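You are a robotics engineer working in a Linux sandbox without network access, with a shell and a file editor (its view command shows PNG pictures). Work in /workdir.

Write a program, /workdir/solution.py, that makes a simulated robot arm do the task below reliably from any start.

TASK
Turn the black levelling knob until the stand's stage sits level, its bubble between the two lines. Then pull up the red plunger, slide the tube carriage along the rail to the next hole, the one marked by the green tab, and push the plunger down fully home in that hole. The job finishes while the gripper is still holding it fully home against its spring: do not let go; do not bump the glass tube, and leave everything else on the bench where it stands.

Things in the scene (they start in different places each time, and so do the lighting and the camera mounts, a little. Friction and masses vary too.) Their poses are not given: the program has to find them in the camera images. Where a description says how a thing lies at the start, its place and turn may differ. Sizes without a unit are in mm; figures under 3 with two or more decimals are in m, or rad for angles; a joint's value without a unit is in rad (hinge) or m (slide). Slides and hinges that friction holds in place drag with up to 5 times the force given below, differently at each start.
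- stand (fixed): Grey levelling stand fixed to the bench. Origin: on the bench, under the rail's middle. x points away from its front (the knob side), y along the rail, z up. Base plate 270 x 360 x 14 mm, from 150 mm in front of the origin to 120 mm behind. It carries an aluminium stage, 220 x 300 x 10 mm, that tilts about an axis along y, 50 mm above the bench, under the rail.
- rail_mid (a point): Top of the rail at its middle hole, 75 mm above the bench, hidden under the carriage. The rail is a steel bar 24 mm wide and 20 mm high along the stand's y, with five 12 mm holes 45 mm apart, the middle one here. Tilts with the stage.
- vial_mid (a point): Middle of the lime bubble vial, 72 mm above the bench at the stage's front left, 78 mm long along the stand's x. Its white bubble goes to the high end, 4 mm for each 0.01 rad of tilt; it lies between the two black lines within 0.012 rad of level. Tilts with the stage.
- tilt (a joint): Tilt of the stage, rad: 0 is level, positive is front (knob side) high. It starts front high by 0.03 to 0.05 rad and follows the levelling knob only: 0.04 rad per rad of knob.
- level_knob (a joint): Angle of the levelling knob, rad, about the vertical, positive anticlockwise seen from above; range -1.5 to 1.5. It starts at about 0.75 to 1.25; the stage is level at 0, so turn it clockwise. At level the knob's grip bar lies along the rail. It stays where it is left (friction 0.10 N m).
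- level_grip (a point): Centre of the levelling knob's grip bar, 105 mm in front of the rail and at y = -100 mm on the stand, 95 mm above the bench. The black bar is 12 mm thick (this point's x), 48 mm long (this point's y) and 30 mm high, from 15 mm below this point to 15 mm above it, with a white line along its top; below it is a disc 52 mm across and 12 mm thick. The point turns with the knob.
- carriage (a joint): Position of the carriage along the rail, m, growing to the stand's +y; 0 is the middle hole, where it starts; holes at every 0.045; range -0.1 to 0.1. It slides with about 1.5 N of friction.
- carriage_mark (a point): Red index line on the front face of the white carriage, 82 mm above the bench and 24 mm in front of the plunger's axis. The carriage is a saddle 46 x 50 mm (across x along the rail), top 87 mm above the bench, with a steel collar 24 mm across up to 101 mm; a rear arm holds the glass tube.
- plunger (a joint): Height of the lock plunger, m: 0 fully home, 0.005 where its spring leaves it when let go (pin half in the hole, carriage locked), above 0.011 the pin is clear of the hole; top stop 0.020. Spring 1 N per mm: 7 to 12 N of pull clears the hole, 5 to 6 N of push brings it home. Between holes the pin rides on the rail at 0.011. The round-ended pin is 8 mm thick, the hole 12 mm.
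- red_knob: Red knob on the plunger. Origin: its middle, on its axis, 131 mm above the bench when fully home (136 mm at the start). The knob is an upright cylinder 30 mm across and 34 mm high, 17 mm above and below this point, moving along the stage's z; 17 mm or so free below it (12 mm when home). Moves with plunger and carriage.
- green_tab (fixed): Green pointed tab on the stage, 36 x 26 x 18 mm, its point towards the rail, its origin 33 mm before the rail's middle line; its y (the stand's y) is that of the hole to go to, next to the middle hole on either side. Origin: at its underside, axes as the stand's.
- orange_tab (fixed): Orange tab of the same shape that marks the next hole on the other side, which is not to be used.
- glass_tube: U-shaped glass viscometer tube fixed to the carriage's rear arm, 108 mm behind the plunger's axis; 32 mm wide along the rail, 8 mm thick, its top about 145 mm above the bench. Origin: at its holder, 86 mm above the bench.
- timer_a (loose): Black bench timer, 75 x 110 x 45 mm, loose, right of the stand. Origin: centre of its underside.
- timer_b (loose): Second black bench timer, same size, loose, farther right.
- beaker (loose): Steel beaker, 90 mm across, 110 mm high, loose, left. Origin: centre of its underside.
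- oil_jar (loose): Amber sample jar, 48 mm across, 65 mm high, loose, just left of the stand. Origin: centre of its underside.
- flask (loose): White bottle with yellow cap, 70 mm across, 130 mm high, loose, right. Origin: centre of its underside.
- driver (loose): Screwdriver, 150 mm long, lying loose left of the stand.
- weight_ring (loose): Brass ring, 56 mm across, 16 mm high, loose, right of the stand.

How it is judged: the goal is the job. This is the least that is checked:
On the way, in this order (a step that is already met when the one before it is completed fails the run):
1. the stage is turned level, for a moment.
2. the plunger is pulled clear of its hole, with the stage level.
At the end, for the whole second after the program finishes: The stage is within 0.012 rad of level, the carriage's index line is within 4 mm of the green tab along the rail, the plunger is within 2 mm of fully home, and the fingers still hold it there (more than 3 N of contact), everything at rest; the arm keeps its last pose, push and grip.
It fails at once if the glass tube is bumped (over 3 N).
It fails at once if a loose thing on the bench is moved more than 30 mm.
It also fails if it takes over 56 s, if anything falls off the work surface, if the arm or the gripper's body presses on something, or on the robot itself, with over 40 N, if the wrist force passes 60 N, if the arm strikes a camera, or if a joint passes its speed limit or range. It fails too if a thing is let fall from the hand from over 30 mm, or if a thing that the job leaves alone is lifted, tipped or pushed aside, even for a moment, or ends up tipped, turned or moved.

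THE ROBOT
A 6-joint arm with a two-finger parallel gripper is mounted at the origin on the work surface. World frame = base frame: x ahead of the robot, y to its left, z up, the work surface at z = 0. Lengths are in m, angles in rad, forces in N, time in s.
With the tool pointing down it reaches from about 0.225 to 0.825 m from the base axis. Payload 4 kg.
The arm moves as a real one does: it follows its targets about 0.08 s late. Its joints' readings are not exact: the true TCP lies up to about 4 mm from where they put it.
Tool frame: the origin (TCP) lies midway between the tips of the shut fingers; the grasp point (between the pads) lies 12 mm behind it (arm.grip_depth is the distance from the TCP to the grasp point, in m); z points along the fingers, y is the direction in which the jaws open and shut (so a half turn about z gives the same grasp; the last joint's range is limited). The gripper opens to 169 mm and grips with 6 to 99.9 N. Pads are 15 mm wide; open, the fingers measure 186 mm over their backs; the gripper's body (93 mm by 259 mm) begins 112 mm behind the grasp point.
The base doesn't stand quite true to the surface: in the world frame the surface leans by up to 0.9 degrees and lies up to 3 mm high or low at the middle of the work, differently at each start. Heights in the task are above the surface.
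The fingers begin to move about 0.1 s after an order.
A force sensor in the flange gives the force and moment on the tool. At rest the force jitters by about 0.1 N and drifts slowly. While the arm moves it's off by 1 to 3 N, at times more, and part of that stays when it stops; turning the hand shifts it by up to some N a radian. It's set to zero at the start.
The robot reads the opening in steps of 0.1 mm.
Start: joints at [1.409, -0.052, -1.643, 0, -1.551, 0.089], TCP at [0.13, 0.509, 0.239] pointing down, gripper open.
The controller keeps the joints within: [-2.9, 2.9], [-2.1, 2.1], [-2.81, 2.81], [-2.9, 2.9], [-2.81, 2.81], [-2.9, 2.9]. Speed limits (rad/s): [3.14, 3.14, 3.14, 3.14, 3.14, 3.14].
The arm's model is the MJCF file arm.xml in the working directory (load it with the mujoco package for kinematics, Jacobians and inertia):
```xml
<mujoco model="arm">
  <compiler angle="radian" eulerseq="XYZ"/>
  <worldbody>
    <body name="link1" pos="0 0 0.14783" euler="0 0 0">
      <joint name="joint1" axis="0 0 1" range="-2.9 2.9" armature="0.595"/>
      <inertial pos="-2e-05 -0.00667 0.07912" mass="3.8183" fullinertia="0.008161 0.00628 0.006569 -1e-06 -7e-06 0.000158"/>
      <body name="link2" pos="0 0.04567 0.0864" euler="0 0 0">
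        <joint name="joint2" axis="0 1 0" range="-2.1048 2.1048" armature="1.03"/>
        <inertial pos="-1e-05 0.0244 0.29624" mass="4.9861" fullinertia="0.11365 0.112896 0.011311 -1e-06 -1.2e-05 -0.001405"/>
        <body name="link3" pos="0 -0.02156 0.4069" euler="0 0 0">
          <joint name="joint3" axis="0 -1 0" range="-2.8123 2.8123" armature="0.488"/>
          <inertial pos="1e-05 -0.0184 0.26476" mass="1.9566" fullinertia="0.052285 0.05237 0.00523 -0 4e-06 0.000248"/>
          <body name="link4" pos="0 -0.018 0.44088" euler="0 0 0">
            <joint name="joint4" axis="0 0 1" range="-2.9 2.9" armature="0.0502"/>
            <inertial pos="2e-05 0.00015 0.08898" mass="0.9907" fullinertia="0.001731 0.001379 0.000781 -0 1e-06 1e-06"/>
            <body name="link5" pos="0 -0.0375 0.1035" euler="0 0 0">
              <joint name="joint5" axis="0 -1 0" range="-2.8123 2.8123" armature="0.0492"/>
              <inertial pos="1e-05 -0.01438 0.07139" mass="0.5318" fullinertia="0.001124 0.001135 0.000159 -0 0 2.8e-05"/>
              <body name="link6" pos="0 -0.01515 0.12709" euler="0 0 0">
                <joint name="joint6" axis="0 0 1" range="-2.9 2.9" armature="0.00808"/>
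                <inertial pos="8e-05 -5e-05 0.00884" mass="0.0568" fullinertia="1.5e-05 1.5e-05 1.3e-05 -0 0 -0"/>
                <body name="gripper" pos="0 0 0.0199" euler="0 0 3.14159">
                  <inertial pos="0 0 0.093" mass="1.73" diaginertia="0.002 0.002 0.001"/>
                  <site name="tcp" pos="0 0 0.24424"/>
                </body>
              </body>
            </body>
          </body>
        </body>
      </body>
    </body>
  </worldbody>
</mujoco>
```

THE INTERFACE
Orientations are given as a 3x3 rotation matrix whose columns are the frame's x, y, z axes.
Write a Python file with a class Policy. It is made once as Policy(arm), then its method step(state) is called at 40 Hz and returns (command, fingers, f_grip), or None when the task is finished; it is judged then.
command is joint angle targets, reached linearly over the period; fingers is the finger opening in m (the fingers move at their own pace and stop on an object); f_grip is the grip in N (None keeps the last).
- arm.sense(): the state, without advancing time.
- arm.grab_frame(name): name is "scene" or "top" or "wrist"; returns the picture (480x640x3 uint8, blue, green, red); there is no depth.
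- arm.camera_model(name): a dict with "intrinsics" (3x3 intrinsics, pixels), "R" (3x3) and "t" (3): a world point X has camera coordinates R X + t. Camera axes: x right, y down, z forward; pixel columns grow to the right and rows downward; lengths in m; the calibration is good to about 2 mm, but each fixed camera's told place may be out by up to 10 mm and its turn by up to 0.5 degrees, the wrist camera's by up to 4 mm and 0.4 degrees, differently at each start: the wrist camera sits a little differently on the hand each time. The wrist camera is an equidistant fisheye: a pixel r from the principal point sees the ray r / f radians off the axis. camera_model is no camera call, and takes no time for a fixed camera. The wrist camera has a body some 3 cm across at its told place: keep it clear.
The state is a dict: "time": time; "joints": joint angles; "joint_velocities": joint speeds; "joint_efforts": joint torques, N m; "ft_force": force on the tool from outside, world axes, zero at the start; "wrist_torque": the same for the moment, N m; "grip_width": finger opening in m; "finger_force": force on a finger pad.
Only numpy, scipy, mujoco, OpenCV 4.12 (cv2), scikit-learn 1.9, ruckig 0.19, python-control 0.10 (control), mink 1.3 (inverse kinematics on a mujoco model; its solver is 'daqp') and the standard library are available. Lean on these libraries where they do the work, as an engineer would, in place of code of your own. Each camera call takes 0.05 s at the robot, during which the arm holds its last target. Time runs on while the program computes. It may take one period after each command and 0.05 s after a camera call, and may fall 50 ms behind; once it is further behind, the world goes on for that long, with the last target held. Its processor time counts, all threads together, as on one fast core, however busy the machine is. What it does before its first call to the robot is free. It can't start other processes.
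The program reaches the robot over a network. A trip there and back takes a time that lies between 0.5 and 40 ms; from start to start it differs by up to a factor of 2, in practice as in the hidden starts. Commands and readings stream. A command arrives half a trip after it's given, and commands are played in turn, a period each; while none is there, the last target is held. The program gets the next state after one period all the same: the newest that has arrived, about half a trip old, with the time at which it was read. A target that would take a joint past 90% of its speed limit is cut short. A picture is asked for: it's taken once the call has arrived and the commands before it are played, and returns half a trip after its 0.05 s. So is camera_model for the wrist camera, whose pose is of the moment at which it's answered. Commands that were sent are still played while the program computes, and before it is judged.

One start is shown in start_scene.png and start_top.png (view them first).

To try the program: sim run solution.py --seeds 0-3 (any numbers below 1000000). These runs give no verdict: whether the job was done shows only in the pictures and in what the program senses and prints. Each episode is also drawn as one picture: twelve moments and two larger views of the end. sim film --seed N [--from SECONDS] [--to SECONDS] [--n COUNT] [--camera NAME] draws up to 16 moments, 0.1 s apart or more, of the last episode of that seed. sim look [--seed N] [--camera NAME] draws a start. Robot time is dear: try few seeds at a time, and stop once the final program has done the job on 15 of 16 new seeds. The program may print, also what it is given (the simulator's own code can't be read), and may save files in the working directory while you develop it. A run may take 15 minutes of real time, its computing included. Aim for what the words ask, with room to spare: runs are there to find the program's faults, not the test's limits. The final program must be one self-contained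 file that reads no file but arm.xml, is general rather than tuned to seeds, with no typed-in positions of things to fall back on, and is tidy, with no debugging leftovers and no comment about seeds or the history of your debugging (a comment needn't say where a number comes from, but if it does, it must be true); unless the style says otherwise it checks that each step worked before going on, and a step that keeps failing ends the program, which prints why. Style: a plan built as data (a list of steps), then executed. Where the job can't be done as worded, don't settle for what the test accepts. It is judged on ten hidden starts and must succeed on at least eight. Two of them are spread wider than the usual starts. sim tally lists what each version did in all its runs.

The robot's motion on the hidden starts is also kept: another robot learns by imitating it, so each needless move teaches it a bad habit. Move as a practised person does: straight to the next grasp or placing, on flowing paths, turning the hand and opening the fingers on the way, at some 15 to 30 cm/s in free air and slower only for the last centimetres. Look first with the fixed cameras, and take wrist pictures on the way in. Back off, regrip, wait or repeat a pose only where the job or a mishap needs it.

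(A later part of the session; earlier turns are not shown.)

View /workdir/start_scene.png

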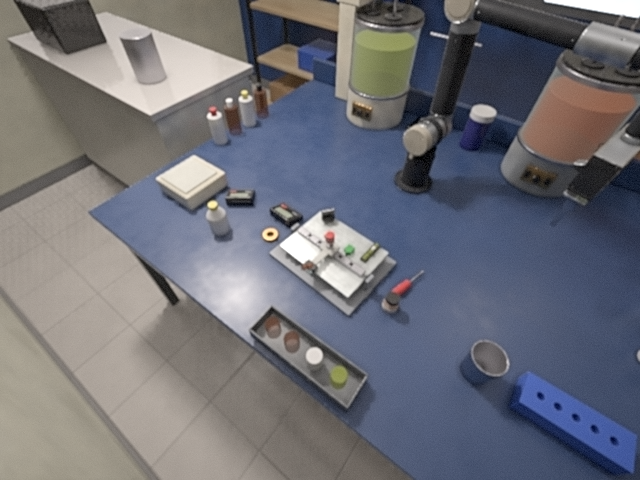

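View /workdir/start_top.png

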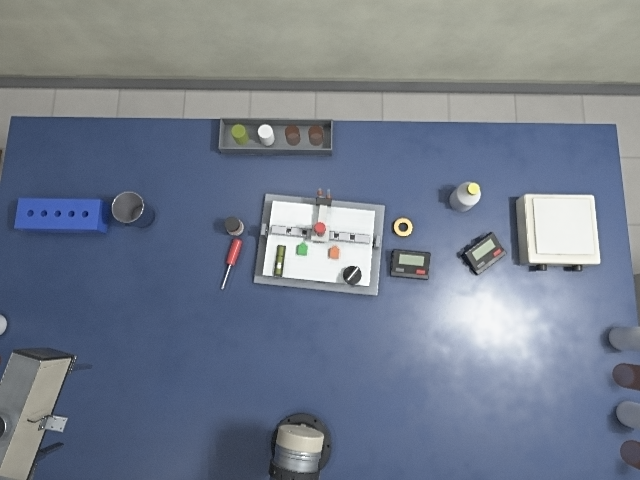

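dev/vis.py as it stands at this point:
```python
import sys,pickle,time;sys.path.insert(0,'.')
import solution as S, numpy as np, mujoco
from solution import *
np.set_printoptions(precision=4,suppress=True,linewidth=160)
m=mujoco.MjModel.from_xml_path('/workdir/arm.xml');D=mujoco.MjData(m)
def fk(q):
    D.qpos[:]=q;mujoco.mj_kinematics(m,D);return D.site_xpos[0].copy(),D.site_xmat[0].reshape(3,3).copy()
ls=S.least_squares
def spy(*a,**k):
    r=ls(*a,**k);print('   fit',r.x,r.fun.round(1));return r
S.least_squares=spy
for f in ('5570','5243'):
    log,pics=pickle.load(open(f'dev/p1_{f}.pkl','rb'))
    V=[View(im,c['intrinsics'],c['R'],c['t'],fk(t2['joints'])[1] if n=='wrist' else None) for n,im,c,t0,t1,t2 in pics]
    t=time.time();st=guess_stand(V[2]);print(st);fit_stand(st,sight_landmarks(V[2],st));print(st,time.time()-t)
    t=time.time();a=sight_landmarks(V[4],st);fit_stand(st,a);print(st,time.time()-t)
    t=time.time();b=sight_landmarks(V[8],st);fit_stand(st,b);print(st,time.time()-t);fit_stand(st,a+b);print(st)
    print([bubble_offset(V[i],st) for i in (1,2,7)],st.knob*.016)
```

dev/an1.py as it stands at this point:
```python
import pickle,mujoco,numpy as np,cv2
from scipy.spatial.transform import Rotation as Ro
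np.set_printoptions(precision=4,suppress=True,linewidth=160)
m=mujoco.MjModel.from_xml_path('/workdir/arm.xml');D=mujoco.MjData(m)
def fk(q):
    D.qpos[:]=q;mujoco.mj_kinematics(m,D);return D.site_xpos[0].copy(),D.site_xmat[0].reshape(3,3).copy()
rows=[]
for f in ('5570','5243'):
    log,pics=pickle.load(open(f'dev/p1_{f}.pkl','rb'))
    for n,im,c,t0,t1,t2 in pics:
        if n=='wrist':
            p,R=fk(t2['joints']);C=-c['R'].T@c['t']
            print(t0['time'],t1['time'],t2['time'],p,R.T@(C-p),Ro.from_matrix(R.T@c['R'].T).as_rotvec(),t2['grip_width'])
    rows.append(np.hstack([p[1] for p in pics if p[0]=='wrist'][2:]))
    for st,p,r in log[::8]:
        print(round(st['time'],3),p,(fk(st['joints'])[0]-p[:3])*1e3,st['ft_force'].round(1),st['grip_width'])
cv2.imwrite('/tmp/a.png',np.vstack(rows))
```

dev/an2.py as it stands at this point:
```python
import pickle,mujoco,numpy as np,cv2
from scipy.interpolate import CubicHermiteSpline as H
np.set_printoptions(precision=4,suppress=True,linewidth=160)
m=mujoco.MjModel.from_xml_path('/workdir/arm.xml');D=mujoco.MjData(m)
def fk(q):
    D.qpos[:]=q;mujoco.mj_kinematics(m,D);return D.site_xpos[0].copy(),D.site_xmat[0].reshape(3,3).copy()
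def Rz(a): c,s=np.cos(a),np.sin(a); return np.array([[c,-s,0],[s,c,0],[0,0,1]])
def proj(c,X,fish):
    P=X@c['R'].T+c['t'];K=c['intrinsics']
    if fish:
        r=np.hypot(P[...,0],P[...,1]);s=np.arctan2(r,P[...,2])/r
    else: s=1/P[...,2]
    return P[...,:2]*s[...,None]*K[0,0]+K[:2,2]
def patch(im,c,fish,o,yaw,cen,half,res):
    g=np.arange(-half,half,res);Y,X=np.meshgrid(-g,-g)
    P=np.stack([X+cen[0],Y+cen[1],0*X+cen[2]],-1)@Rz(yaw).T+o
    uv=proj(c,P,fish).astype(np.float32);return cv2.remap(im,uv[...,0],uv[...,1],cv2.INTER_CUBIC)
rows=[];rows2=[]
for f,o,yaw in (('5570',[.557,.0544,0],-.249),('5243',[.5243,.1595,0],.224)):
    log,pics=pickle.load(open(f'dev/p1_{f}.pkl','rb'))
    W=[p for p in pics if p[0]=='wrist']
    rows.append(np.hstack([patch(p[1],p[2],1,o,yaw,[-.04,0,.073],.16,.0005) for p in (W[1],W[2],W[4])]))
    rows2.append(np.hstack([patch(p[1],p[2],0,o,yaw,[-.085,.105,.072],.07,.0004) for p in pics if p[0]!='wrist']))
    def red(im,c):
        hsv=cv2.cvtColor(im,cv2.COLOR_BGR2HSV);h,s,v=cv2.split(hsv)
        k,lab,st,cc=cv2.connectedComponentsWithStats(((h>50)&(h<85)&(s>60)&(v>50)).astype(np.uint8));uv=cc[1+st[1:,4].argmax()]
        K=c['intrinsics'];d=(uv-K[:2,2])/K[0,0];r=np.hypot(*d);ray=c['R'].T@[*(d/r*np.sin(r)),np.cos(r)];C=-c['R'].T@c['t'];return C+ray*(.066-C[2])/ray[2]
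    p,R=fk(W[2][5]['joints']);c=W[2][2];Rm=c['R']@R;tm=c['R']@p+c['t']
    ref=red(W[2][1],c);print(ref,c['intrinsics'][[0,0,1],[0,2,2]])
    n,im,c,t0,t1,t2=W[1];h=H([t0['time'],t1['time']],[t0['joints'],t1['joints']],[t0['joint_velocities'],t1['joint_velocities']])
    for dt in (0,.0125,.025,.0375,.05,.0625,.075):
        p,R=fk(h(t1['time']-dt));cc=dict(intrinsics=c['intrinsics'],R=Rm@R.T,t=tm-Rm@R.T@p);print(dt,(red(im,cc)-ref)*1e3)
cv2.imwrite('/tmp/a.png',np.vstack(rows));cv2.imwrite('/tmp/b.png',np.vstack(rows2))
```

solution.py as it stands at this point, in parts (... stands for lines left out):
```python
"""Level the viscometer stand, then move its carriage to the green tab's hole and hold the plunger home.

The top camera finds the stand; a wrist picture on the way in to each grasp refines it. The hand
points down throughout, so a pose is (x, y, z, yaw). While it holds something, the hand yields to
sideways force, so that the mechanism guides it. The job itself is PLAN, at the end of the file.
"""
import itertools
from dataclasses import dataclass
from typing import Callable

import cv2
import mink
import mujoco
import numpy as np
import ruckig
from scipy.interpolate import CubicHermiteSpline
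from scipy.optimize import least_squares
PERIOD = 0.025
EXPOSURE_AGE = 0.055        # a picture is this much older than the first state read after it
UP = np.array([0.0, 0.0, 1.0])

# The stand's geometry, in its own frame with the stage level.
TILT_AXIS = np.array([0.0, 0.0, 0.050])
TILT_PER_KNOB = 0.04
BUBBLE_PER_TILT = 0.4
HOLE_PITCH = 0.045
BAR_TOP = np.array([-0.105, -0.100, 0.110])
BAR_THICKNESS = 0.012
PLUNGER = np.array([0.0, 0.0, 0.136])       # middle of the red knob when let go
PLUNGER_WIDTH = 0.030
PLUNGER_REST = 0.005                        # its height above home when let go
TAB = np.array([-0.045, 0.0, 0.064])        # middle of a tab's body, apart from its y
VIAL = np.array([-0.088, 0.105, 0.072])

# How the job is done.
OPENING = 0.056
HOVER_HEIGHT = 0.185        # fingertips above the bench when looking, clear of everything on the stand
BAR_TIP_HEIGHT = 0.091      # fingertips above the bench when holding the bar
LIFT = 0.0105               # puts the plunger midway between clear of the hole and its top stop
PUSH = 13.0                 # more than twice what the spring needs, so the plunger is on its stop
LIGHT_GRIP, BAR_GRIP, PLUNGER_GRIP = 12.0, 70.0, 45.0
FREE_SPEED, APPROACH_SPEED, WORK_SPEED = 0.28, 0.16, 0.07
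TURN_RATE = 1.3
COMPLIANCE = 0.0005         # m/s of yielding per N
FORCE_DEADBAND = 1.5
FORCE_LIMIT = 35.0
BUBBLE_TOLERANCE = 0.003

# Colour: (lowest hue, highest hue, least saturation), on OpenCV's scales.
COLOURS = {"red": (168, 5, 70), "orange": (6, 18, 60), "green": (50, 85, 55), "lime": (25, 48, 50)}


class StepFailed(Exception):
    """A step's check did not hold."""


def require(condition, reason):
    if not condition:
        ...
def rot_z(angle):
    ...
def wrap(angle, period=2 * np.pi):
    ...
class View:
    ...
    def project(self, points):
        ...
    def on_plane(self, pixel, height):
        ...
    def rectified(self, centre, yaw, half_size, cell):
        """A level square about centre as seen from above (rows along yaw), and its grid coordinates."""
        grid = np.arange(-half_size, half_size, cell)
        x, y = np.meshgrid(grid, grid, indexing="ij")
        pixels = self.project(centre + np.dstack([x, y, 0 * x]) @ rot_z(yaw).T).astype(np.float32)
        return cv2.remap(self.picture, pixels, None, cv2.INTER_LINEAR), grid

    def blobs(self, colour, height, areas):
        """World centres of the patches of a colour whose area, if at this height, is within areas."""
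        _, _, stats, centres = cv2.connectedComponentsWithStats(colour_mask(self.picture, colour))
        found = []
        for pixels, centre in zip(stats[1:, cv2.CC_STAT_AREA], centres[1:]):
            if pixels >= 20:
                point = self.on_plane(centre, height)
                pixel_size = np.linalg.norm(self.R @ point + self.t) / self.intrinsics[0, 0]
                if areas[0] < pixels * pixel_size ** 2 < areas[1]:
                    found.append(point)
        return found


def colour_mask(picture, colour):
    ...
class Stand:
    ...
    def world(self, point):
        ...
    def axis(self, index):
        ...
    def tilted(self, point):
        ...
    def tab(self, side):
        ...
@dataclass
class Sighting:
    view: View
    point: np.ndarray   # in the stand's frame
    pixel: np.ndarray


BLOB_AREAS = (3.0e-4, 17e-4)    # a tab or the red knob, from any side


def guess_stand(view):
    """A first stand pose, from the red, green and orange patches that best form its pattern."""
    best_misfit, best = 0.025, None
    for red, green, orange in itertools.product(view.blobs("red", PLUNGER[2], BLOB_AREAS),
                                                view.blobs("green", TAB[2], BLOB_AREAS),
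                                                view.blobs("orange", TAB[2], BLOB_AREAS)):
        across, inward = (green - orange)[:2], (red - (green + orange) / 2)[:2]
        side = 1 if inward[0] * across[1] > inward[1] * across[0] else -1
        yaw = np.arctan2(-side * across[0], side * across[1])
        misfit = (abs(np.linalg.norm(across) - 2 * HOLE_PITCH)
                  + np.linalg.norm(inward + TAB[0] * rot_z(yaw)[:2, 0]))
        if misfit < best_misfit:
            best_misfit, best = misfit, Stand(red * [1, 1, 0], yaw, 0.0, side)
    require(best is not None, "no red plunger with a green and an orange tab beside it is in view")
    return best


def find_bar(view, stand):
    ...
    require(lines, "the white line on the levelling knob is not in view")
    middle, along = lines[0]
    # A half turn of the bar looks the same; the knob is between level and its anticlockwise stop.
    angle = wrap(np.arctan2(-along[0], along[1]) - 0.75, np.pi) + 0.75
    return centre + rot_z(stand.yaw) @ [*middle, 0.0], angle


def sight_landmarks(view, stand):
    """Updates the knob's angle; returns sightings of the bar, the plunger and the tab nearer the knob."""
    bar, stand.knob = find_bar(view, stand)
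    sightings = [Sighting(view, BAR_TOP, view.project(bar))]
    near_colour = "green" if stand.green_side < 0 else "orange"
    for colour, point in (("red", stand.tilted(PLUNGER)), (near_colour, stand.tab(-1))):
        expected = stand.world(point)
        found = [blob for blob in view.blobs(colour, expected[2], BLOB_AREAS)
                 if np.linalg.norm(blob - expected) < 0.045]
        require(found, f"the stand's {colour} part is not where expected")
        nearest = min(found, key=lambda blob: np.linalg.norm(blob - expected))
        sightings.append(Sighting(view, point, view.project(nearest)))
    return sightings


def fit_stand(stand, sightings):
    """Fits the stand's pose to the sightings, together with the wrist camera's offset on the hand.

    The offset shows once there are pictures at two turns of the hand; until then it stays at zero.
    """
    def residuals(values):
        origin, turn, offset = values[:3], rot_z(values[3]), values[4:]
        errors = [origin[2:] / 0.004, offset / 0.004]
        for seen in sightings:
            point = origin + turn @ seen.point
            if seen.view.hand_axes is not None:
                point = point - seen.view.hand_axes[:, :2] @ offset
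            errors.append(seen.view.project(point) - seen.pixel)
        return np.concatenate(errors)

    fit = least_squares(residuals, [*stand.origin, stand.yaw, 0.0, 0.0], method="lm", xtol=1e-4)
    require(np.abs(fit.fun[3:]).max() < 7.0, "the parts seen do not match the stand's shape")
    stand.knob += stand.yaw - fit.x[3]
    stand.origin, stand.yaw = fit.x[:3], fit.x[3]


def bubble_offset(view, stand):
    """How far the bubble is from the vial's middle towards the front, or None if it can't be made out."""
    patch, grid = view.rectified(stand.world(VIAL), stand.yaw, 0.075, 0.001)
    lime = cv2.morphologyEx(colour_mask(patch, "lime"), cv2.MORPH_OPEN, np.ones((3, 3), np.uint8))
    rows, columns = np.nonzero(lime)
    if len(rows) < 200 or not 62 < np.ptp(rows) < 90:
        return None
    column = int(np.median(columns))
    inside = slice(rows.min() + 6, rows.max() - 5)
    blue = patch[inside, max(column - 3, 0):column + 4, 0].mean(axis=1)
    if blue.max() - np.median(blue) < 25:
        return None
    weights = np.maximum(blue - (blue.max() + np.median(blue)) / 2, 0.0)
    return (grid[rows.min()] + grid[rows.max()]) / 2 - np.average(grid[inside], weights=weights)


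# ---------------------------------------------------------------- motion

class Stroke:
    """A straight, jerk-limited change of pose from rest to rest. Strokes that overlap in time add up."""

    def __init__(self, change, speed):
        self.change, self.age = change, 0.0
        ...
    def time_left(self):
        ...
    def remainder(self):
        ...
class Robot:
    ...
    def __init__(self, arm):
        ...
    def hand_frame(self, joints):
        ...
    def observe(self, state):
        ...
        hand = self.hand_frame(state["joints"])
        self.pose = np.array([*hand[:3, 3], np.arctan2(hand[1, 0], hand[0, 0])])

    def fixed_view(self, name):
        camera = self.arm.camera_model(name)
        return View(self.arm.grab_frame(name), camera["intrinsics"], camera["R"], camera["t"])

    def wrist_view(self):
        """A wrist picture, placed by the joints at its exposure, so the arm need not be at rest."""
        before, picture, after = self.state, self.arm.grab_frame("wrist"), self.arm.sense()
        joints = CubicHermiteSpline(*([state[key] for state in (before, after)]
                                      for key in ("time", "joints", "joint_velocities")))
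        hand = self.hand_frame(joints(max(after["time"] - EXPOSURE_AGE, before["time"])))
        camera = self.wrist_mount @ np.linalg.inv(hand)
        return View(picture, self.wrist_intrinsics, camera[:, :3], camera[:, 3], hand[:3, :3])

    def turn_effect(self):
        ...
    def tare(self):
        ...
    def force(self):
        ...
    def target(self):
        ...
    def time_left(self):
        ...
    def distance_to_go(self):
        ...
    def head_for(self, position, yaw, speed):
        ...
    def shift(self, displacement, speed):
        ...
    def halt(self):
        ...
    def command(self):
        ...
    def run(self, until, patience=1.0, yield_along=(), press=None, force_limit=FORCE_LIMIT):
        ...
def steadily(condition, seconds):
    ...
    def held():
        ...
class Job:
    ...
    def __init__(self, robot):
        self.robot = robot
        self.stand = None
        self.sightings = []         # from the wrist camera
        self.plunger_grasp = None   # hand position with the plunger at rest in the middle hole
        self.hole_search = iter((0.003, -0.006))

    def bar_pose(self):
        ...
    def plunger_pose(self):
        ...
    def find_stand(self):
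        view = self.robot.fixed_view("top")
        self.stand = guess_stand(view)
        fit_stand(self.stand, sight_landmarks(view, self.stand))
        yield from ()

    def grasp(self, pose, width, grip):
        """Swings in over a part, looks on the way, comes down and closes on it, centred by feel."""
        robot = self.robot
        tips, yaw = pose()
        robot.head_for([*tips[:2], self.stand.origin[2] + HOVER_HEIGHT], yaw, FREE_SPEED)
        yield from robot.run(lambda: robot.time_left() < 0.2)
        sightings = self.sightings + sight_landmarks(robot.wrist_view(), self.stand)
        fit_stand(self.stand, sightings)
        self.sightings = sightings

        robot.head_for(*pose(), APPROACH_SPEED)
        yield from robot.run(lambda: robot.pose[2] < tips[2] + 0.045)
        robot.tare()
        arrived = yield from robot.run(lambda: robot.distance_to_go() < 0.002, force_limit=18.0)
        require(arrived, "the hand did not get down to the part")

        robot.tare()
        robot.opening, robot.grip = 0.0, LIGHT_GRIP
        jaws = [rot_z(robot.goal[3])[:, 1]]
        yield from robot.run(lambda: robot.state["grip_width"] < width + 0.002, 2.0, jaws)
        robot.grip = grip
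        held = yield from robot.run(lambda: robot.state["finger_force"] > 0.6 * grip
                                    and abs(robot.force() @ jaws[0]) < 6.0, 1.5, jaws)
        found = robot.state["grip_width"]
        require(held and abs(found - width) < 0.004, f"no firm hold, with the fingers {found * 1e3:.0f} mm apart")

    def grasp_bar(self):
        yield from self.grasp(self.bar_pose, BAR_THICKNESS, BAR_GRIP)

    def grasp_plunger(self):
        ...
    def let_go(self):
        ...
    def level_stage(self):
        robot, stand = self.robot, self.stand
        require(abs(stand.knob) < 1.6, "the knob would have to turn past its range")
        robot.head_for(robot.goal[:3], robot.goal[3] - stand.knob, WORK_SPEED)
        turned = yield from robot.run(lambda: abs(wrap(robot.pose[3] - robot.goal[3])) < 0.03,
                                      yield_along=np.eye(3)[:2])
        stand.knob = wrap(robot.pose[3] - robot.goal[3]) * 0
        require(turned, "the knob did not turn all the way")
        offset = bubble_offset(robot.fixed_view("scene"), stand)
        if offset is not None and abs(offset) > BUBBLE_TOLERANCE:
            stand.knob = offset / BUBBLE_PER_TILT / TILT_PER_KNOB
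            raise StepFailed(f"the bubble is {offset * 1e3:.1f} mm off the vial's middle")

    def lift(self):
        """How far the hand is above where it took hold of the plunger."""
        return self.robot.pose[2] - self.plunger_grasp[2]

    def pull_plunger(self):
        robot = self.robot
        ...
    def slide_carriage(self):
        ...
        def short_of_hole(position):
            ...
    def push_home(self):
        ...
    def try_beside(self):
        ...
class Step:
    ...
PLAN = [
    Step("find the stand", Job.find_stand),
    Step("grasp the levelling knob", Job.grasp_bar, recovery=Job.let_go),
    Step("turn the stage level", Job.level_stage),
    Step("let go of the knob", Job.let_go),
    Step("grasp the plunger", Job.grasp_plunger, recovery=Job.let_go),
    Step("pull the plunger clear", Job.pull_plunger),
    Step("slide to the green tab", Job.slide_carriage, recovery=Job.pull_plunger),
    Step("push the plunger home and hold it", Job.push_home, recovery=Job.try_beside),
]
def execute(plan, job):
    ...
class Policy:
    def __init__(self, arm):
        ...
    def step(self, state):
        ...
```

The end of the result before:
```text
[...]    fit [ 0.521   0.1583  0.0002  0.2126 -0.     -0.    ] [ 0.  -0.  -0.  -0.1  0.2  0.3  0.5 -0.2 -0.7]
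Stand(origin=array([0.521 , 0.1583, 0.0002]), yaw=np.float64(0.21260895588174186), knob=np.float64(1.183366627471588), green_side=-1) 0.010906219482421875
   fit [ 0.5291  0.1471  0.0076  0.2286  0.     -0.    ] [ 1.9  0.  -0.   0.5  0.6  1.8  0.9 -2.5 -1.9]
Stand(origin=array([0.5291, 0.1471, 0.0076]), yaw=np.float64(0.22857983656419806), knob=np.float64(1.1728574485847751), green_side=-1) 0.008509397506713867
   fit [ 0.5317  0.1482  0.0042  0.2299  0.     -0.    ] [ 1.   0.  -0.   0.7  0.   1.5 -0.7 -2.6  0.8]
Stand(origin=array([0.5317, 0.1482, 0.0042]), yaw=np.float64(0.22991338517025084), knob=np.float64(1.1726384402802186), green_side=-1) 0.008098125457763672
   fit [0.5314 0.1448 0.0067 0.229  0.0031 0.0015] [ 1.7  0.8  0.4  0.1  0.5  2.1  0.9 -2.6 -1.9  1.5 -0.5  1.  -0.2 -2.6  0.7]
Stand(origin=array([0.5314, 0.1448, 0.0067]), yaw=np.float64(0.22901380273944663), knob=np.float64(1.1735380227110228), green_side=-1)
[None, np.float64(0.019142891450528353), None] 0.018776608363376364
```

```bash
cd /workdir; cat > dev/cal.py <<'E'
exec(open('dev/vis.py').read().split("for f in")[0]);S.least_squares=ls
obs=[];x0=[];tiles=[];t2_=[]
for k,f in enumerate(('5570','5243')):
    log,pics=pickle.load(open(f'dev/p1_{f}.pkl','rb'))
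    V=[View(im,c['intrinsics'],c['R'],c['t'],fk(t2['joints'])[1] if n=='wrist' else None) for n,im,c,t0,t1,t2 in pics]
    st=guess_stand(V[2]);fit_stand(st,sight_landmarks(V[2],st))
    for i in (4,8):
        v=V[i];a=sight_landmarks(v,st);fit_stand(st,a)
        ob={n:s.pixel for n,s in zip(('bar','red','tab'),a)}
        for y in (-.09,-.045,.09):
            if y>0 and i==8: continue
            c=st.world(np.array([0,y,.075]));p,g=v.rectified(c,st.yaw,.02,.00025);gr=cv2.GaussianBlur(cv2.cvtColor(p,6),(0,0),1.5)
            mk=cv2.morphologyEx((gr<gr[40:120,40:120].min()+35).astype(np.uint8),cv2.MORPH_OPEN,cv2.getStructuringElement(2,(25,25)))
            q=g[np.argwhere(mk)].mean(0);ob[y]=v.project(c+rot_z(st.yaw)@[*q,0])
        obs.append((v,ob,st.knob));x0+=[*st.origin,st.yaw]
        p,g=v.rectified(st.world(PLUNGER),st.yaw,.04,.00025);mk=colour_mask(p,'red');p2=p.copy();p2[mk>0]=(0,255,255)
        p3,g=v.rectified(st.world(BAR_TOP),st.yaw,.04,.00025)
        tiles.append(np.vstack([p,p2,p3]))
    p,g=V[7].rectified(st.world(VIAL),st.yaw,.075,.001);mk=colour_mask(p,'lime');t2_.append(np.hstack([p,np.dstack([mk]*3)]));print(np.ptp(np.nonzero(mk)[0]),cv2.cvtColor(p,cv2.COLOR_BGR2HSV)[::6,int(np.median(np.nonzero(mk)[1]))].T)
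cv2.imwrite('/tmp/a.png',np.hstack(tiles));cv2.imwrite('/tmp/b.png',cv2.resize(np.vstack(t2_),None,fx=3,fy=3))
def res(x):
    r=[]
    for i,(v,ob,kn) in enumerate(obs):
        s=Stand(x[4*i:4*i+3],x[4*i+3],kn,-1);tx,tz,rz,hz=x[16:]
        for n,px in ob.items():
            P=BAR_TOP if n=='bar' else s.tilted(np.array([0,0,rz] if n=='red' else [tx,-.045,tz] if n=='tab' else [0,n,hz]))
            r+=list(v.project(s.world(P))-px)
    return np.array(r)
r=ls(res,x0+[-.045,.064,.136,.075]);print(r.x[:16].reshape(4,4),r.x[16:],r.fun.round(1),np.sqrt(np.diag(np.linalg.inv(r.jac.T@r.jac)))[16:]*.4)
E
python dev/cal.py
```

View /tmp/a.png

View /tmp/b.png

```text
46 [[111 111 111 109  87  38  33  30  26  27  29  32  32  32  32  33  33  32  31  28  17  10   5   6   8]
 [ 83  80  74  55  17  32  41  29  18  20  33  54  67  74  71  72  70  61  52  39  20  10   8   7   6]
 [145 147 141 134 137 161 168 210 242 226 191 165 157 145 158 164 165 164 127  91 115 160 182 173 173]]
59 [[113 113 113 112 112 112 110  75  34  29  26  26  28  29  31  31  31  31  31  31  31  29  28  22  26]
 [ 59  58  58  59  57  53  34   7  25  25  22  24  44  65  72  75  78  79  80  77  70  63  47  15   7]
 [164 166 167 164 162 154 149 147 165 200 239 229 175 153 163 164 154 158 165 166 156 122  98 182 248]]
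/workdir/dev/cal.py:14: RuntimeWarning: Mean of empty slice.
  q=g[np.argwhere(mk)].mean(0);ob[y]=v.project(c+rot_z(st.yaw)@[*q,0])
numpy/_core/_methods.py:136: RuntimeWarning: invalid value encountered in divide
  ret = um.true_divide(
Traceback (most recent call last):
  File "/workdir/dev/cal.py", line 29, in <module>
    r=ls(res,x0+[-.045,.064,.136,.075]);print(r.x[:16].reshape(4,4),r.x[16:],r.fun.round(1),np.sqrt(np.diag(np.linalg.inv(r.jac.T@r.jac)))[16:]*.4)
ValueError: Residuals are not finite in the initial point.
```

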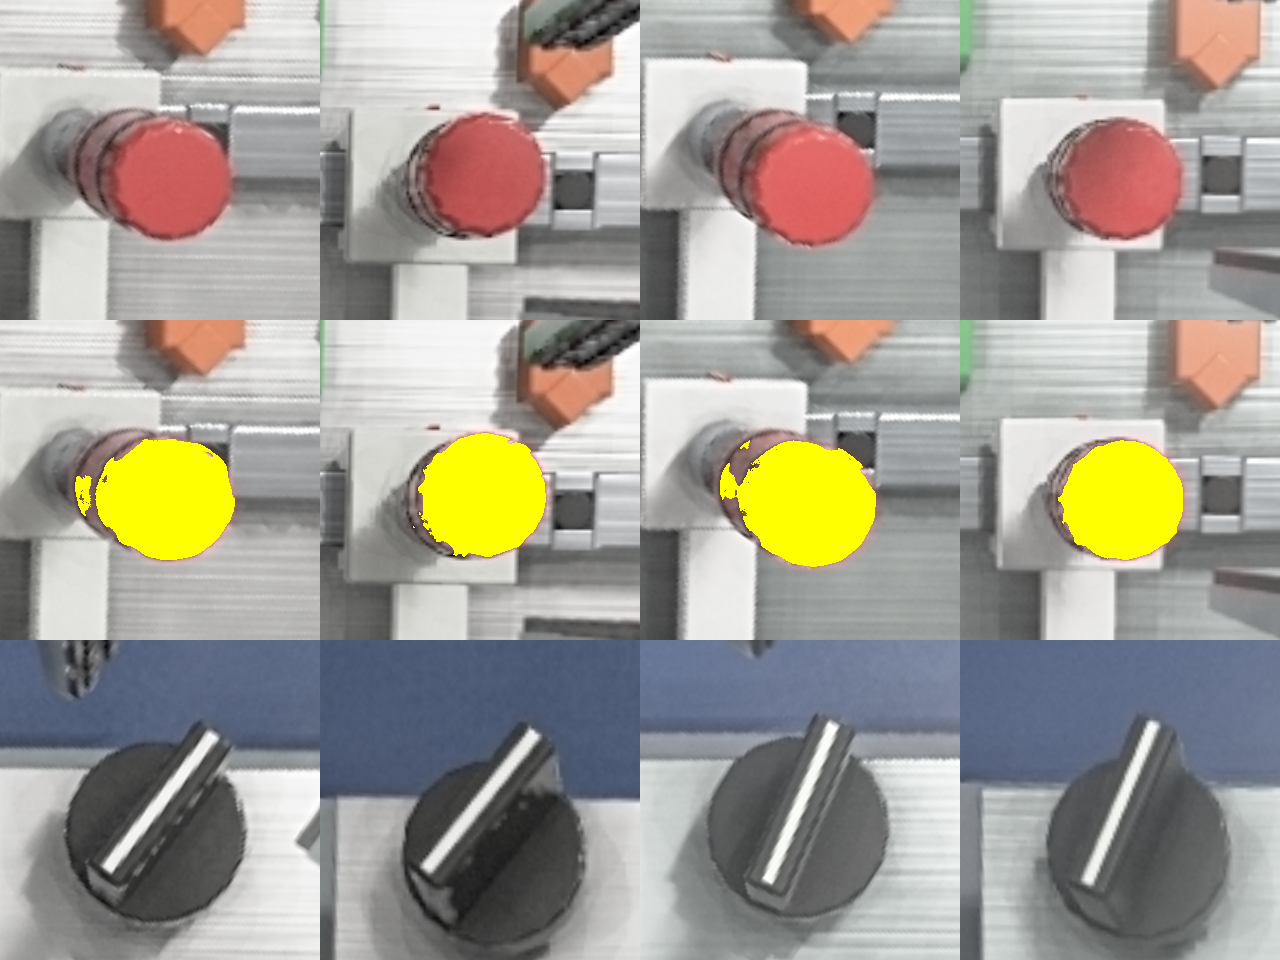

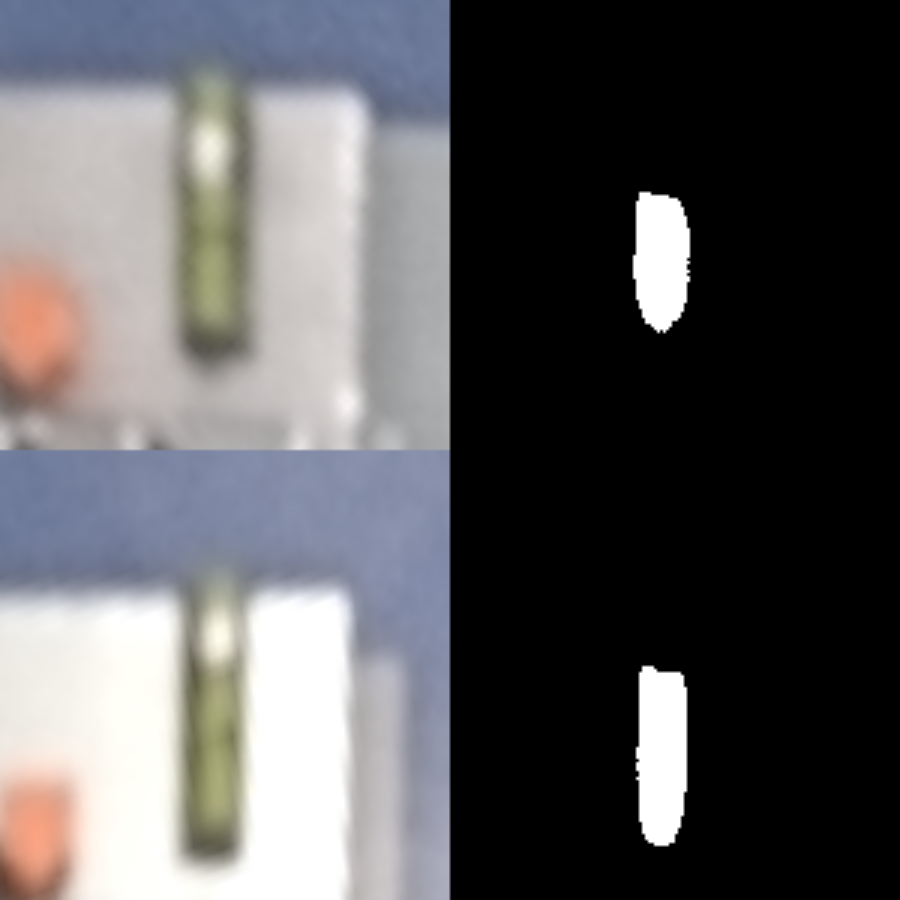

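```bash
cd /workdir; python - <<'E'
s=open('solution.py').read()
a=s.index('def sight_landmarks');b=s.index('def fit_stand')
s=s[:a]+'''def find_plunger(view, stand):
    """World centre of the red knob's top face: the reddest disc of its size."""
    centre, cell = stand.world(stand.tilted(PLUNGER_TOP)), 0.0005
    patch, grid = view.rectified(centre, stand.yaw, 0.055, cell)
    blue, green, red = cv2.split(patch.astype(np.float32))
    redness = np.maximum(red - green - 2 * np.abs(green - blue), 0.0)
    disc = cv2.getStructuringElement(cv2.MORPH_ELLIPSE, (round(PLUNGER_WIDTH / cell) + 1,) * 2)
    _, score, _, (column, row) = cv2.minMaxLoc(cv2.filter2D(redness, -1, disc / disc.sum()))
    require(score > 25, "the red plunger is not in view")
    return centre + rot_z(stand.yaw) @ [grid[row], grid[column], 0.0]


def find_tab(view, stand, side):
    colour, expected = "green" if side == stand.green_side else "orange", stand.world(stand.tab(side))
    found = [blob for blob in view.blobs(colour, expected[2]) if np.linalg.norm(blob - expected) < 0.04]
    require(found, f"the {colour} tab is not in view")
    return min(found, key=lambda blob: np.linalg.norm(blob - expected))


def sight_landmarks(view, stand):
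    """Updates the knob's angle; returns sightings of the bar, the plunger and the tab nearer the knob."""
    bar, stand.knob = find_bar(view, stand)
    return [Sighting(view, point, view.project(seen)) for point, seen in (
        (BAR_TOP, bar),
        (stand.tilted(PLUNGER_TOP), find_plunger(view, stand)),
        (stand.tab(-1), find_tab(view, stand, -1)))]


'''+s[b:]
a=s.index('def bubble_offset');b=s.index('# ---------------------------------------------------------------- motion')
s=s[:a]+'''def find_bubble(view, stand):
    """The bubble's x on the stand, plus an error that is fixed for the camera; None if it is unclear."""
    patch, grid = view.rectified(stand.world(stand.tilted(VIAL)), stand.yaw, 0.08, 0.001)
    rows, columns = np.nonzero(colour_mask(patch, "lime"))
    if len(rows) < 200:
        return None
    column, rear_end = np.clip(int(np.median(columns)), 3, len(grid) - 4), rows.max()
    inside = slice(max(rear_end - 68, 0), max(rear_end - 15, 1))
    blue = patch[inside, column - 3:column + 4, 0].mean(axis=1)
    if np.ptp(blue) < 40:
        return None
    return np.average(grid[inside], weights=np.maximum(blue - blue.min() - 0.65 * np.ptp(blue), 0.0))


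'''+s[b:]
s=s.replace('''BLOB_AREAS = (3.0e-4, 17e-4)    # a tab or the red knob, from any side


''','').replace(', BLOB_AREAS)',')').replace('def blobs(self, colour, height, areas)','def blobs(self, colour, height)').replace('areas[0] <','BLOB_AREAS[0] <').replace('< areas[1]','< BLOB_AREAS[1]').replace('whose area, if at this height, is within areas.','that, at this height, are of a part\'s size.')
s=s.replace('(25, 48, 50)}\n','(25, 48, 50)}\nBLOB_AREAS = (3e-4, 17e-4)  # of a tab or the red knob, seen from any side\n')
s=s.replace('PLUNGER_WIDTH = 0.030\n','PLUNGER_TOP = np.array([0.0, 0.0, 0.153])\nPLUNGER_WIDTH = 0.030\n')
s=s.replace('from dataclasses import dataclass','from dataclasses import dataclass, replace')
s=s.replace('''        self.sightings = []  ''','''        self.side_view = None       # from the scene camera, before the knob is turned
        self.sightings = []  ''')
s=s.replace('''        view = self.robot.fixed_view("top")
''','''        self.side_view, view = self.robot.fixed_view("scene"), self.robot.fixed_view("top")
''')
s=s.replace('''BAR_THICKNESS, BAR_GRIP)
''','''BAR_THICKNESS, BAR_GRIP)
        self.first_knob = self.stand.knob
''')
s=s.replace('''        self.plunger_grasp = None ''','''        self.first_knob = None      # the knob's angle before it is turned
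        self.plunger_grasp = None ''')
a=s.index('        robot.head_for(robot.goal[:3], robot.goal[3] - stand.knob');b=s.index('    def lift(self)')
s=s[:a]+'''        level_yaw = robot.goal[3] - stand.knob
        robot.head_for(robot.goal[:3], level_yaw, WORK_SPEED)
        try:
            turned = yield from robot.run(lambda: abs(wrap(robot.pose[3] - level_yaw)) < 0.03,
                                          yield_along=np.eye(3)[:2])
        finally:
            stand.knob = robot.goal[3] - level_yaw
        require(turned, "the knob did not turn all the way")

        before = find_bubble(self.side_view, replace(stand, knob=self.first_knob))
        after = find_bubble(robot.fixed_view("scene"), stand)
        if before is None or after is None:
            print("The bubble can't be made out; the knob's bar alone will show whether the stage is level.")
            return
        offset = BUBBLE_PER_KNOB * self.first_knob - (after - before)
        if abs(offset) > BUBBLE_TOLERANCE:
            stand.knob = offset / BUBBLE_PER_KNOB
            raise StepFailed(f"the bubble is {offset * 1e3:.1f} mm off the vial's middle")

'''+s[b:]
s=s.replace('BUBBLE_PER_TILT = 0.4','BUBBLE_PER_KNOB = 0.016').replace('BUBBLE_TOLERANCE = 0.003','BUBBLE_TOLERANCE = 0.004')
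open('solution.py','w').write(s)
E
sed -i 's/print(\[bubble_offset.*/print([find_bubble(V[i],st) for i in (1,2,7)],st.knob*.016)/' dev/vis.py; python dev/vis.py
sed -i "s/.min()+35).astype/.min()+45).astype/; s/getStructuringElement(2,(25,25))/getStructuringElement(2,(19,19))/; s/gr\[40:120,40:120\].min()+45/np.percentile(gr[40:120,40:120],12)+20/; s/-.045,.064,.136,.075/-.045,.064,.153,.075/" dev/cal.py; python dev/cal.py | tail -12
```

```text
Stand(origin=array([0.5594, 0.0537, 0.    ]), yaw=np.float64(-0.2512921300374314), knob=0.0, green_side=-1)
   fit [ 0.553   0.054  -0.0001 -0.2426 -0.     -0.    ] [-0.  -0.  -0.  -0.   0.3 -0.1  0.1  0.2 -0.4]
Stand(origin=array([ 0.553 ,  0.054 , -0.0001]), yaw=np.float64(-0.24255016937569043), knob=np.float64(0.9097881475486052), green_side=-1) 0.017349958419799805
   fit [ 0.5446  0.053   0.0024 -0.246  -0.      0.    ] [ 0.6 -0.   0.  -0.3  0.6  0.3  0.8  0.  -1.7]
Stand(origin=array([0.5446, 0.053 , 0.0024]), yaw=np.float64(-0.24597373022471242), knob=np.float64(0.9166705992863527), green_side=-1) 0.011365413665771484
   fit [ 0.5469  0.0549  0.0013 -0.2466  0.      0.    ] [ 0.3  0.   0.   0.5  0.5  0.9  0.2 -1.8 -0.8]
Stand(origin=array([0.5469, 0.0549, 0.0013]), yaw=np.float64(-0.24659610993421874), knob=np.float64(0.9168150635630478), green_side=-1) 0.010320186614990234
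   fit [ 0.5474  0.0518  0.0021 -0.2464  0.0028 -0.0011] [ 0.5  0.7 -0.3 -0.5  0.6  0.4  0.8 -0.  -1.7  0.7  0.3  0.8  0.3 -1.7 -0.9]
Stand(origin=array([0.5474, 0.0518, 0.0021]), yaw=np.float64(-0.24638832140724468), knob=np.float64(0.9166072750360736), green_side=-1)
[np.float64(-0.02941259233204357), np.float64(-0.007109099673290066), np.float64(-0.029431865106675805)] 0.014665716400577178
Stand(origin=array([0.5263, 0.16  , 0.    ]), yaw=np.float64(0.22535560589271314), knob=0.0, green_side=-1)
   fit [ 0.5195  0.1577 -0.0004  0.2197 -0.     -0.    ] [-0.1 -0.  -0.   0.4  0.4 -0.5 -0.2  0.1 -0.2]
Stand(origin=array([ 0.5195,  0.1577, -0.0004]), yaw=np.float64(0.2196958993567557), knob=np.float64(1.1762796839965741), green_side=-1) 0.01220393180847168
   fit [ 0.5284  0.1464 -0.001   0.219  -0.      0.    ] [-0.3 -0.   0.   0.1  0.7  0.1  0.8 -0.1 -1.8]
Stand(origin=array([ 0.5284,  0.1464, -0.001 ]), yaw=np.float64(0.21895078435337212), knob=np.float64(1.183397316328962), green_side=-1) 0.010710954666137695
   fit [ 0.5318  0.1465  0.0003  0.2172  0.     -0.    ] [ 0.1  0.  -0.   0.9  0.4  1.1  0.2 -2.3 -0.6]
Stand(origin=array([0.5318, 0.1465, 0.0003]), yaw=np.float64(0.21722608923653566), knob=np.float64(1.1860923095062832), green_side=-1) 0.010353565216064453
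   fit [ 0.5302  0.1436 -0.0005  0.2182  0.0026  0.0019] [-0.1  0.6  0.5  0.2  0.8 -0.1  0.6 -0.1 -1.9  0.6  0.5  1.3  0.1 -2.3 -0.6]
Stand(origin=array([ 0.5302,  0.1436, -0.0005]), yaw=np.float64(0.21817199313160757), knob=np.float64(1.1851464056112113), green_side=-1)
[np.float64(-0.008902743142144577), np.float64(-0.02380701981608595), np.float64(-0.010170893668066085)] 0.01896234248977938
47 [[111 111 110  99  39  34  30  27  26  29  31  32  32  32  33  33  32  32  28  20  15   5   5   8   8]
 [ 82  75  60  25  26  41  31  19  19  29  50  64  75  71  70  70  62  55  46  23  10   9   9   6   6]
 [146 142 135 133 159 166 196 240 234 203 167 160 147 155 164 164 165 140  94 101 147 178 177 173 176]]
60 [[112 113 113 113 112 110  99  35  30  27  27  28  28  31  31  31  31  32  31  31  30  29  25  26  30]
 [ 58  58  58  58  53  41  12  20  26  22  20  34  61  70  72  78  80  80  77  71  66  58  24   9   5]
 [166 168 163 163 158 151 149 162 195 245 245 200 159 165 166 160 159 166 169 165 136  96 141 238 255]]
[[ 0.5464  0.0543  0.0122 -0.2313]
 [ 0.5485  0.0574  0.0082 -0.2227]
 [ 0.5295  0.1488  0.0077  0.2326]
 [ 0.5325  0.1498  0.0068  0.2372]] [-0.0486  0.0536  0.1378  0.0718] [-1.2  0.8  0.9 -0.1  0.4  0.7 -3.3 -0.8  4.6 -2.1 -1.6  1.5  0.2 -0.1 -0.8  1.3 -0.4  0.9 -1.8  2.1  3.  -4.4 -1.6  0.2  0.9  0.6 -0.   0.7 -3.5 -1.2  6.4
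 -1.7 -2.6  1.4 -0.1  0.3 -0.5  2.2 -1.1  1.7 -2.8  1.7  4.5 -6.3] [0.0002 0.0015 0.001  0.0011]
```

```bash
cd /workdir; sed -i 's/TAB = np.array(\[-0.045, 0.0, 0.064\])/TAB = np.array([-0.047, 0.0, 0.064])/' solution.py; python dev/vis.py | grep fit
cat > dev/tail.py <<'E'


import pickle as _pk, time as _tm
_L=dict(log=[],views=[],fits=[],marks=[],bub=[])
_ls=least_squares
def least_squares(*a,**k):
    r=_ls(*a,**k);print('fit',r.x.round(4),'maxres',np.abs(r.fun[3:]).max().round(1));return r
_fb=find_bubble
def find_bubble(v,s):
    r=_fb(v,s);_L['bub'].append(r)
    if len(_L['bub'])%2==0 and r is not None and _L['bub'][-2] is not None: print('bubble off mm',round((_L['job'].first_knob*.016-r+_L['bub'][-2])*1e3,1),'knob0',round(_L['job'].first_knob,3))
    return r
for _n in ('wrist_view','fixed_view'):
    def _w(f):
        def g(self,*a):
            v=f(self,*a);_L['views'].append((a,dict(v.__dict__)));return v
        return g
    setattr(Robot,_n,_w(getattr(Robot,_n)))
for _s in PLAN:
    def _w(f,n):
        def g(job):
            _L['job']=job;_L['marks'].append((n,job.robot.state['time']))
            yield from f(job)
            r=job.robot;print(f"{r.state['time']:.2f} {n}: local",((r.pose[:3]-job.stand.origin)@rot_z(job.stand.yaw)*1e3).round(1),'F',(r.force()@rot_z(job.stand.yaw)).round(1),'w',round(r.state['grip_width'],4),'knob',round(job.stand.knob,3))
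        return g
    _s.action=_w(_s.action,_s.name)
_P=Policy
class Policy(_P):
    extra=0;last=None
    def step(s,st):
        c=super().step(st);r=s.robot
        if c is None and s.extra<HOLD:
            s.extra+=1;c=s.last
        if c is None:
            j=_L.pop('job');_L['stand']=dict(j.stand.__dict__)
            n=f'dev/r_{int(abs(j.stand.origin[0])*1e4)}.pkl'
            print(n,'end F',r.force().round(1),'lift',None if j.plunger_grasp is None else round(j.lift()*1e3,1),'side',j.stand.green_side)
            if HOLD: r.wrist_view();r.fixed_view('scene')
            _pk.dump(_L,open(n,'wb'))
        else:
            s.last=c;_L['log'].append([st['time'],*r.pose,*r.target(),*r.force(),st['grip_width'],st['finger_force'],*st['wrist_torque']])
        return c
E
cat > dev/mk.sh <<'E'
cat solution.py dev/tail.py > dev/t.py; echo "HOLD=${1:-50}" >> dev/t.py
E
cat > dev/show.py <<'E'
import pickle,sys,numpy as np
np.set_printoptions(precision=1,suppress=True,linewidth=200,floatmode='fixed')
L=pickle.load(open(sys.argv[1],'rb'));s=L['stand'];a=np.array(L['log']);c,n=np.cos(s['yaw']),np.sin(s['yaw']);R=np.array([[c,-n,0],[n,c,0],[0,0,1]])
t0=float(sys.argv[2]);k=int(sys.argv[3]);print(L['marks'])
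v=np.r_[0,np.linalg.norm(np.diff(a[:,1:4],axis=0),axis=1)/np.maximum(np.diff(a[:,0]),1e-3)]
for r,vv in list(zip(a,v))[::k]:
    if r[0]>t0: print(f'{r[0]:.2f}',(r[1:4]-s['origin'])@R*1e3,f'{r[4]-s["yaw"]+np.pi/2:.2f} v{vv*100:.0f} err',(r[5:8]-r[1:4])@R*1e3,'F',r[9:12]@R,f'w {r[12]*1e3:.1f} ff {r[13]:.0f} Mz {r[16]:.2f}')
E
sh dev/mk.sh; sim run dev/t.py --seeds 0
```

```text
   fit [ 0.5536  0.0539 -0.0001 -0.2431  0.      0.    ] [-0.   0.   0.   0.   0.  -0.1 -0.1  0.   0.1]
   fit [ 0.5449  0.0531  0.0021 -0.244  -0.      0.    ] [ 0.5 -0.   0.  -0.7 -0.  -0.2  0.1  1.  -0.2]
   fit [ 0.5473  0.055   0.0012 -0.2444  0.      0.    ] [ 0.3  0.   0.  -0.1  0.4  0.1  0.2 -0.  -0.7]
   fit [ 0.5477  0.0519  0.0018 -0.2443  0.0028 -0.0011] [ 0.5  0.7 -0.3 -0.8 -0.  -0.2  0.1  1.  -0.2  0.   0.2  0.1  0.3 -0.  -0.8]
   fit [ 0.5202  0.1578 -0.0004  0.2191  0.      0.    ] [-0.1  0.   0.   0.3  0.2 -0.5 -0.4  0.3  0.2]
   fit [ 0.529   0.1465 -0.0009  0.2182 -0.      0.    ] [-0.2 -0.   0.  -0.3  0.2 -0.4  0.2  0.8 -0.4]
   fit [ 0.5323  0.1466  0.0003  0.2171  0.     -0.    ] [ 0.1  0.  -0.   0.2  0.3  0.3  0.2 -0.7 -0.6]
   fit [ 0.5308  0.1437 -0.0005  0.2177  0.0026  0.0019] [-0.1  0.6  0.5 -0.2  0.2 -0.5  0.1  0.8 -0.5  0.   0.4  0.6  0.1 -0.7 -0.6]
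seed 0: ran (15.43 s)
  peaks (forces smoothed over 0.04 s; joint_speed as a share of its limit): {'wrist_N': 13.96, 'joint_speed': 0.42}
  printed:
    fit [ 5.535e-01  5.380e-02 -1.000e-04 -2.431e-01 -0.000e+00 -0.000e+00] maxres 0.1
    0.02 find the stand: local [-521.5  339.2  237.3] F [0.2 0.1 0. ] w 0.1691 knob 0.912
    fit [ 0.5445  0.0547  0.0022 -0.2408  0.     -0.    ] maxres 1.0
    4.05 grasp the levelling knob: local [-104.2  -99.3   91.1] F [0.6 0.8 5. ] w 0.0117 knob 0.914
    bubble off mm -1.4 knob0 0.914
    5.12 turn the stage level: local [-101.3  -97.7   91.1] F [7.1 2.2 3.6] w 0.0117 knob 0.0
    5.81 let go of the knob: local [-104.3  -99.1  116.5] F [ 0.8  0.4 -0.4] w 0.056 knob 0.0
    fit [ 0.5471  0.0521  0.0017 -0.2426  0.0036 -0.    ] maxres 1.1
    7.74 grasp the plunger: local [ 1.400e+00 -1.000e-01  1.244e+02] F [3.9 3.2 0.1] w 0.0294 knob 0.015
    9.02 pull the plunger clear: local [ 1.50e+00 -1.00e-01  1.33e+02] F [ 3.7  0.9 -7.9] w 0.0294 knob 0.015
    10.22 slide to the green tab: local [  1.7 -44.  134.6] F [-1.4  5.2 -9.7] w 0.0294 knob 0.015
    12.72 push the plunger home and hold it: local [  1.6 -45.2 119.1] F [-4.6  2.7 13.2] w 0.0294 knob 0.015
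    Done: the stage is level and the plunger is held home at the green tab.
    dev/r_5471.pkl end F [-3.8  3.3 13.9] lift -5.3 side -1
seed 0 drawn, picture: /workdir/pics/film_4_0.png
1 run
```

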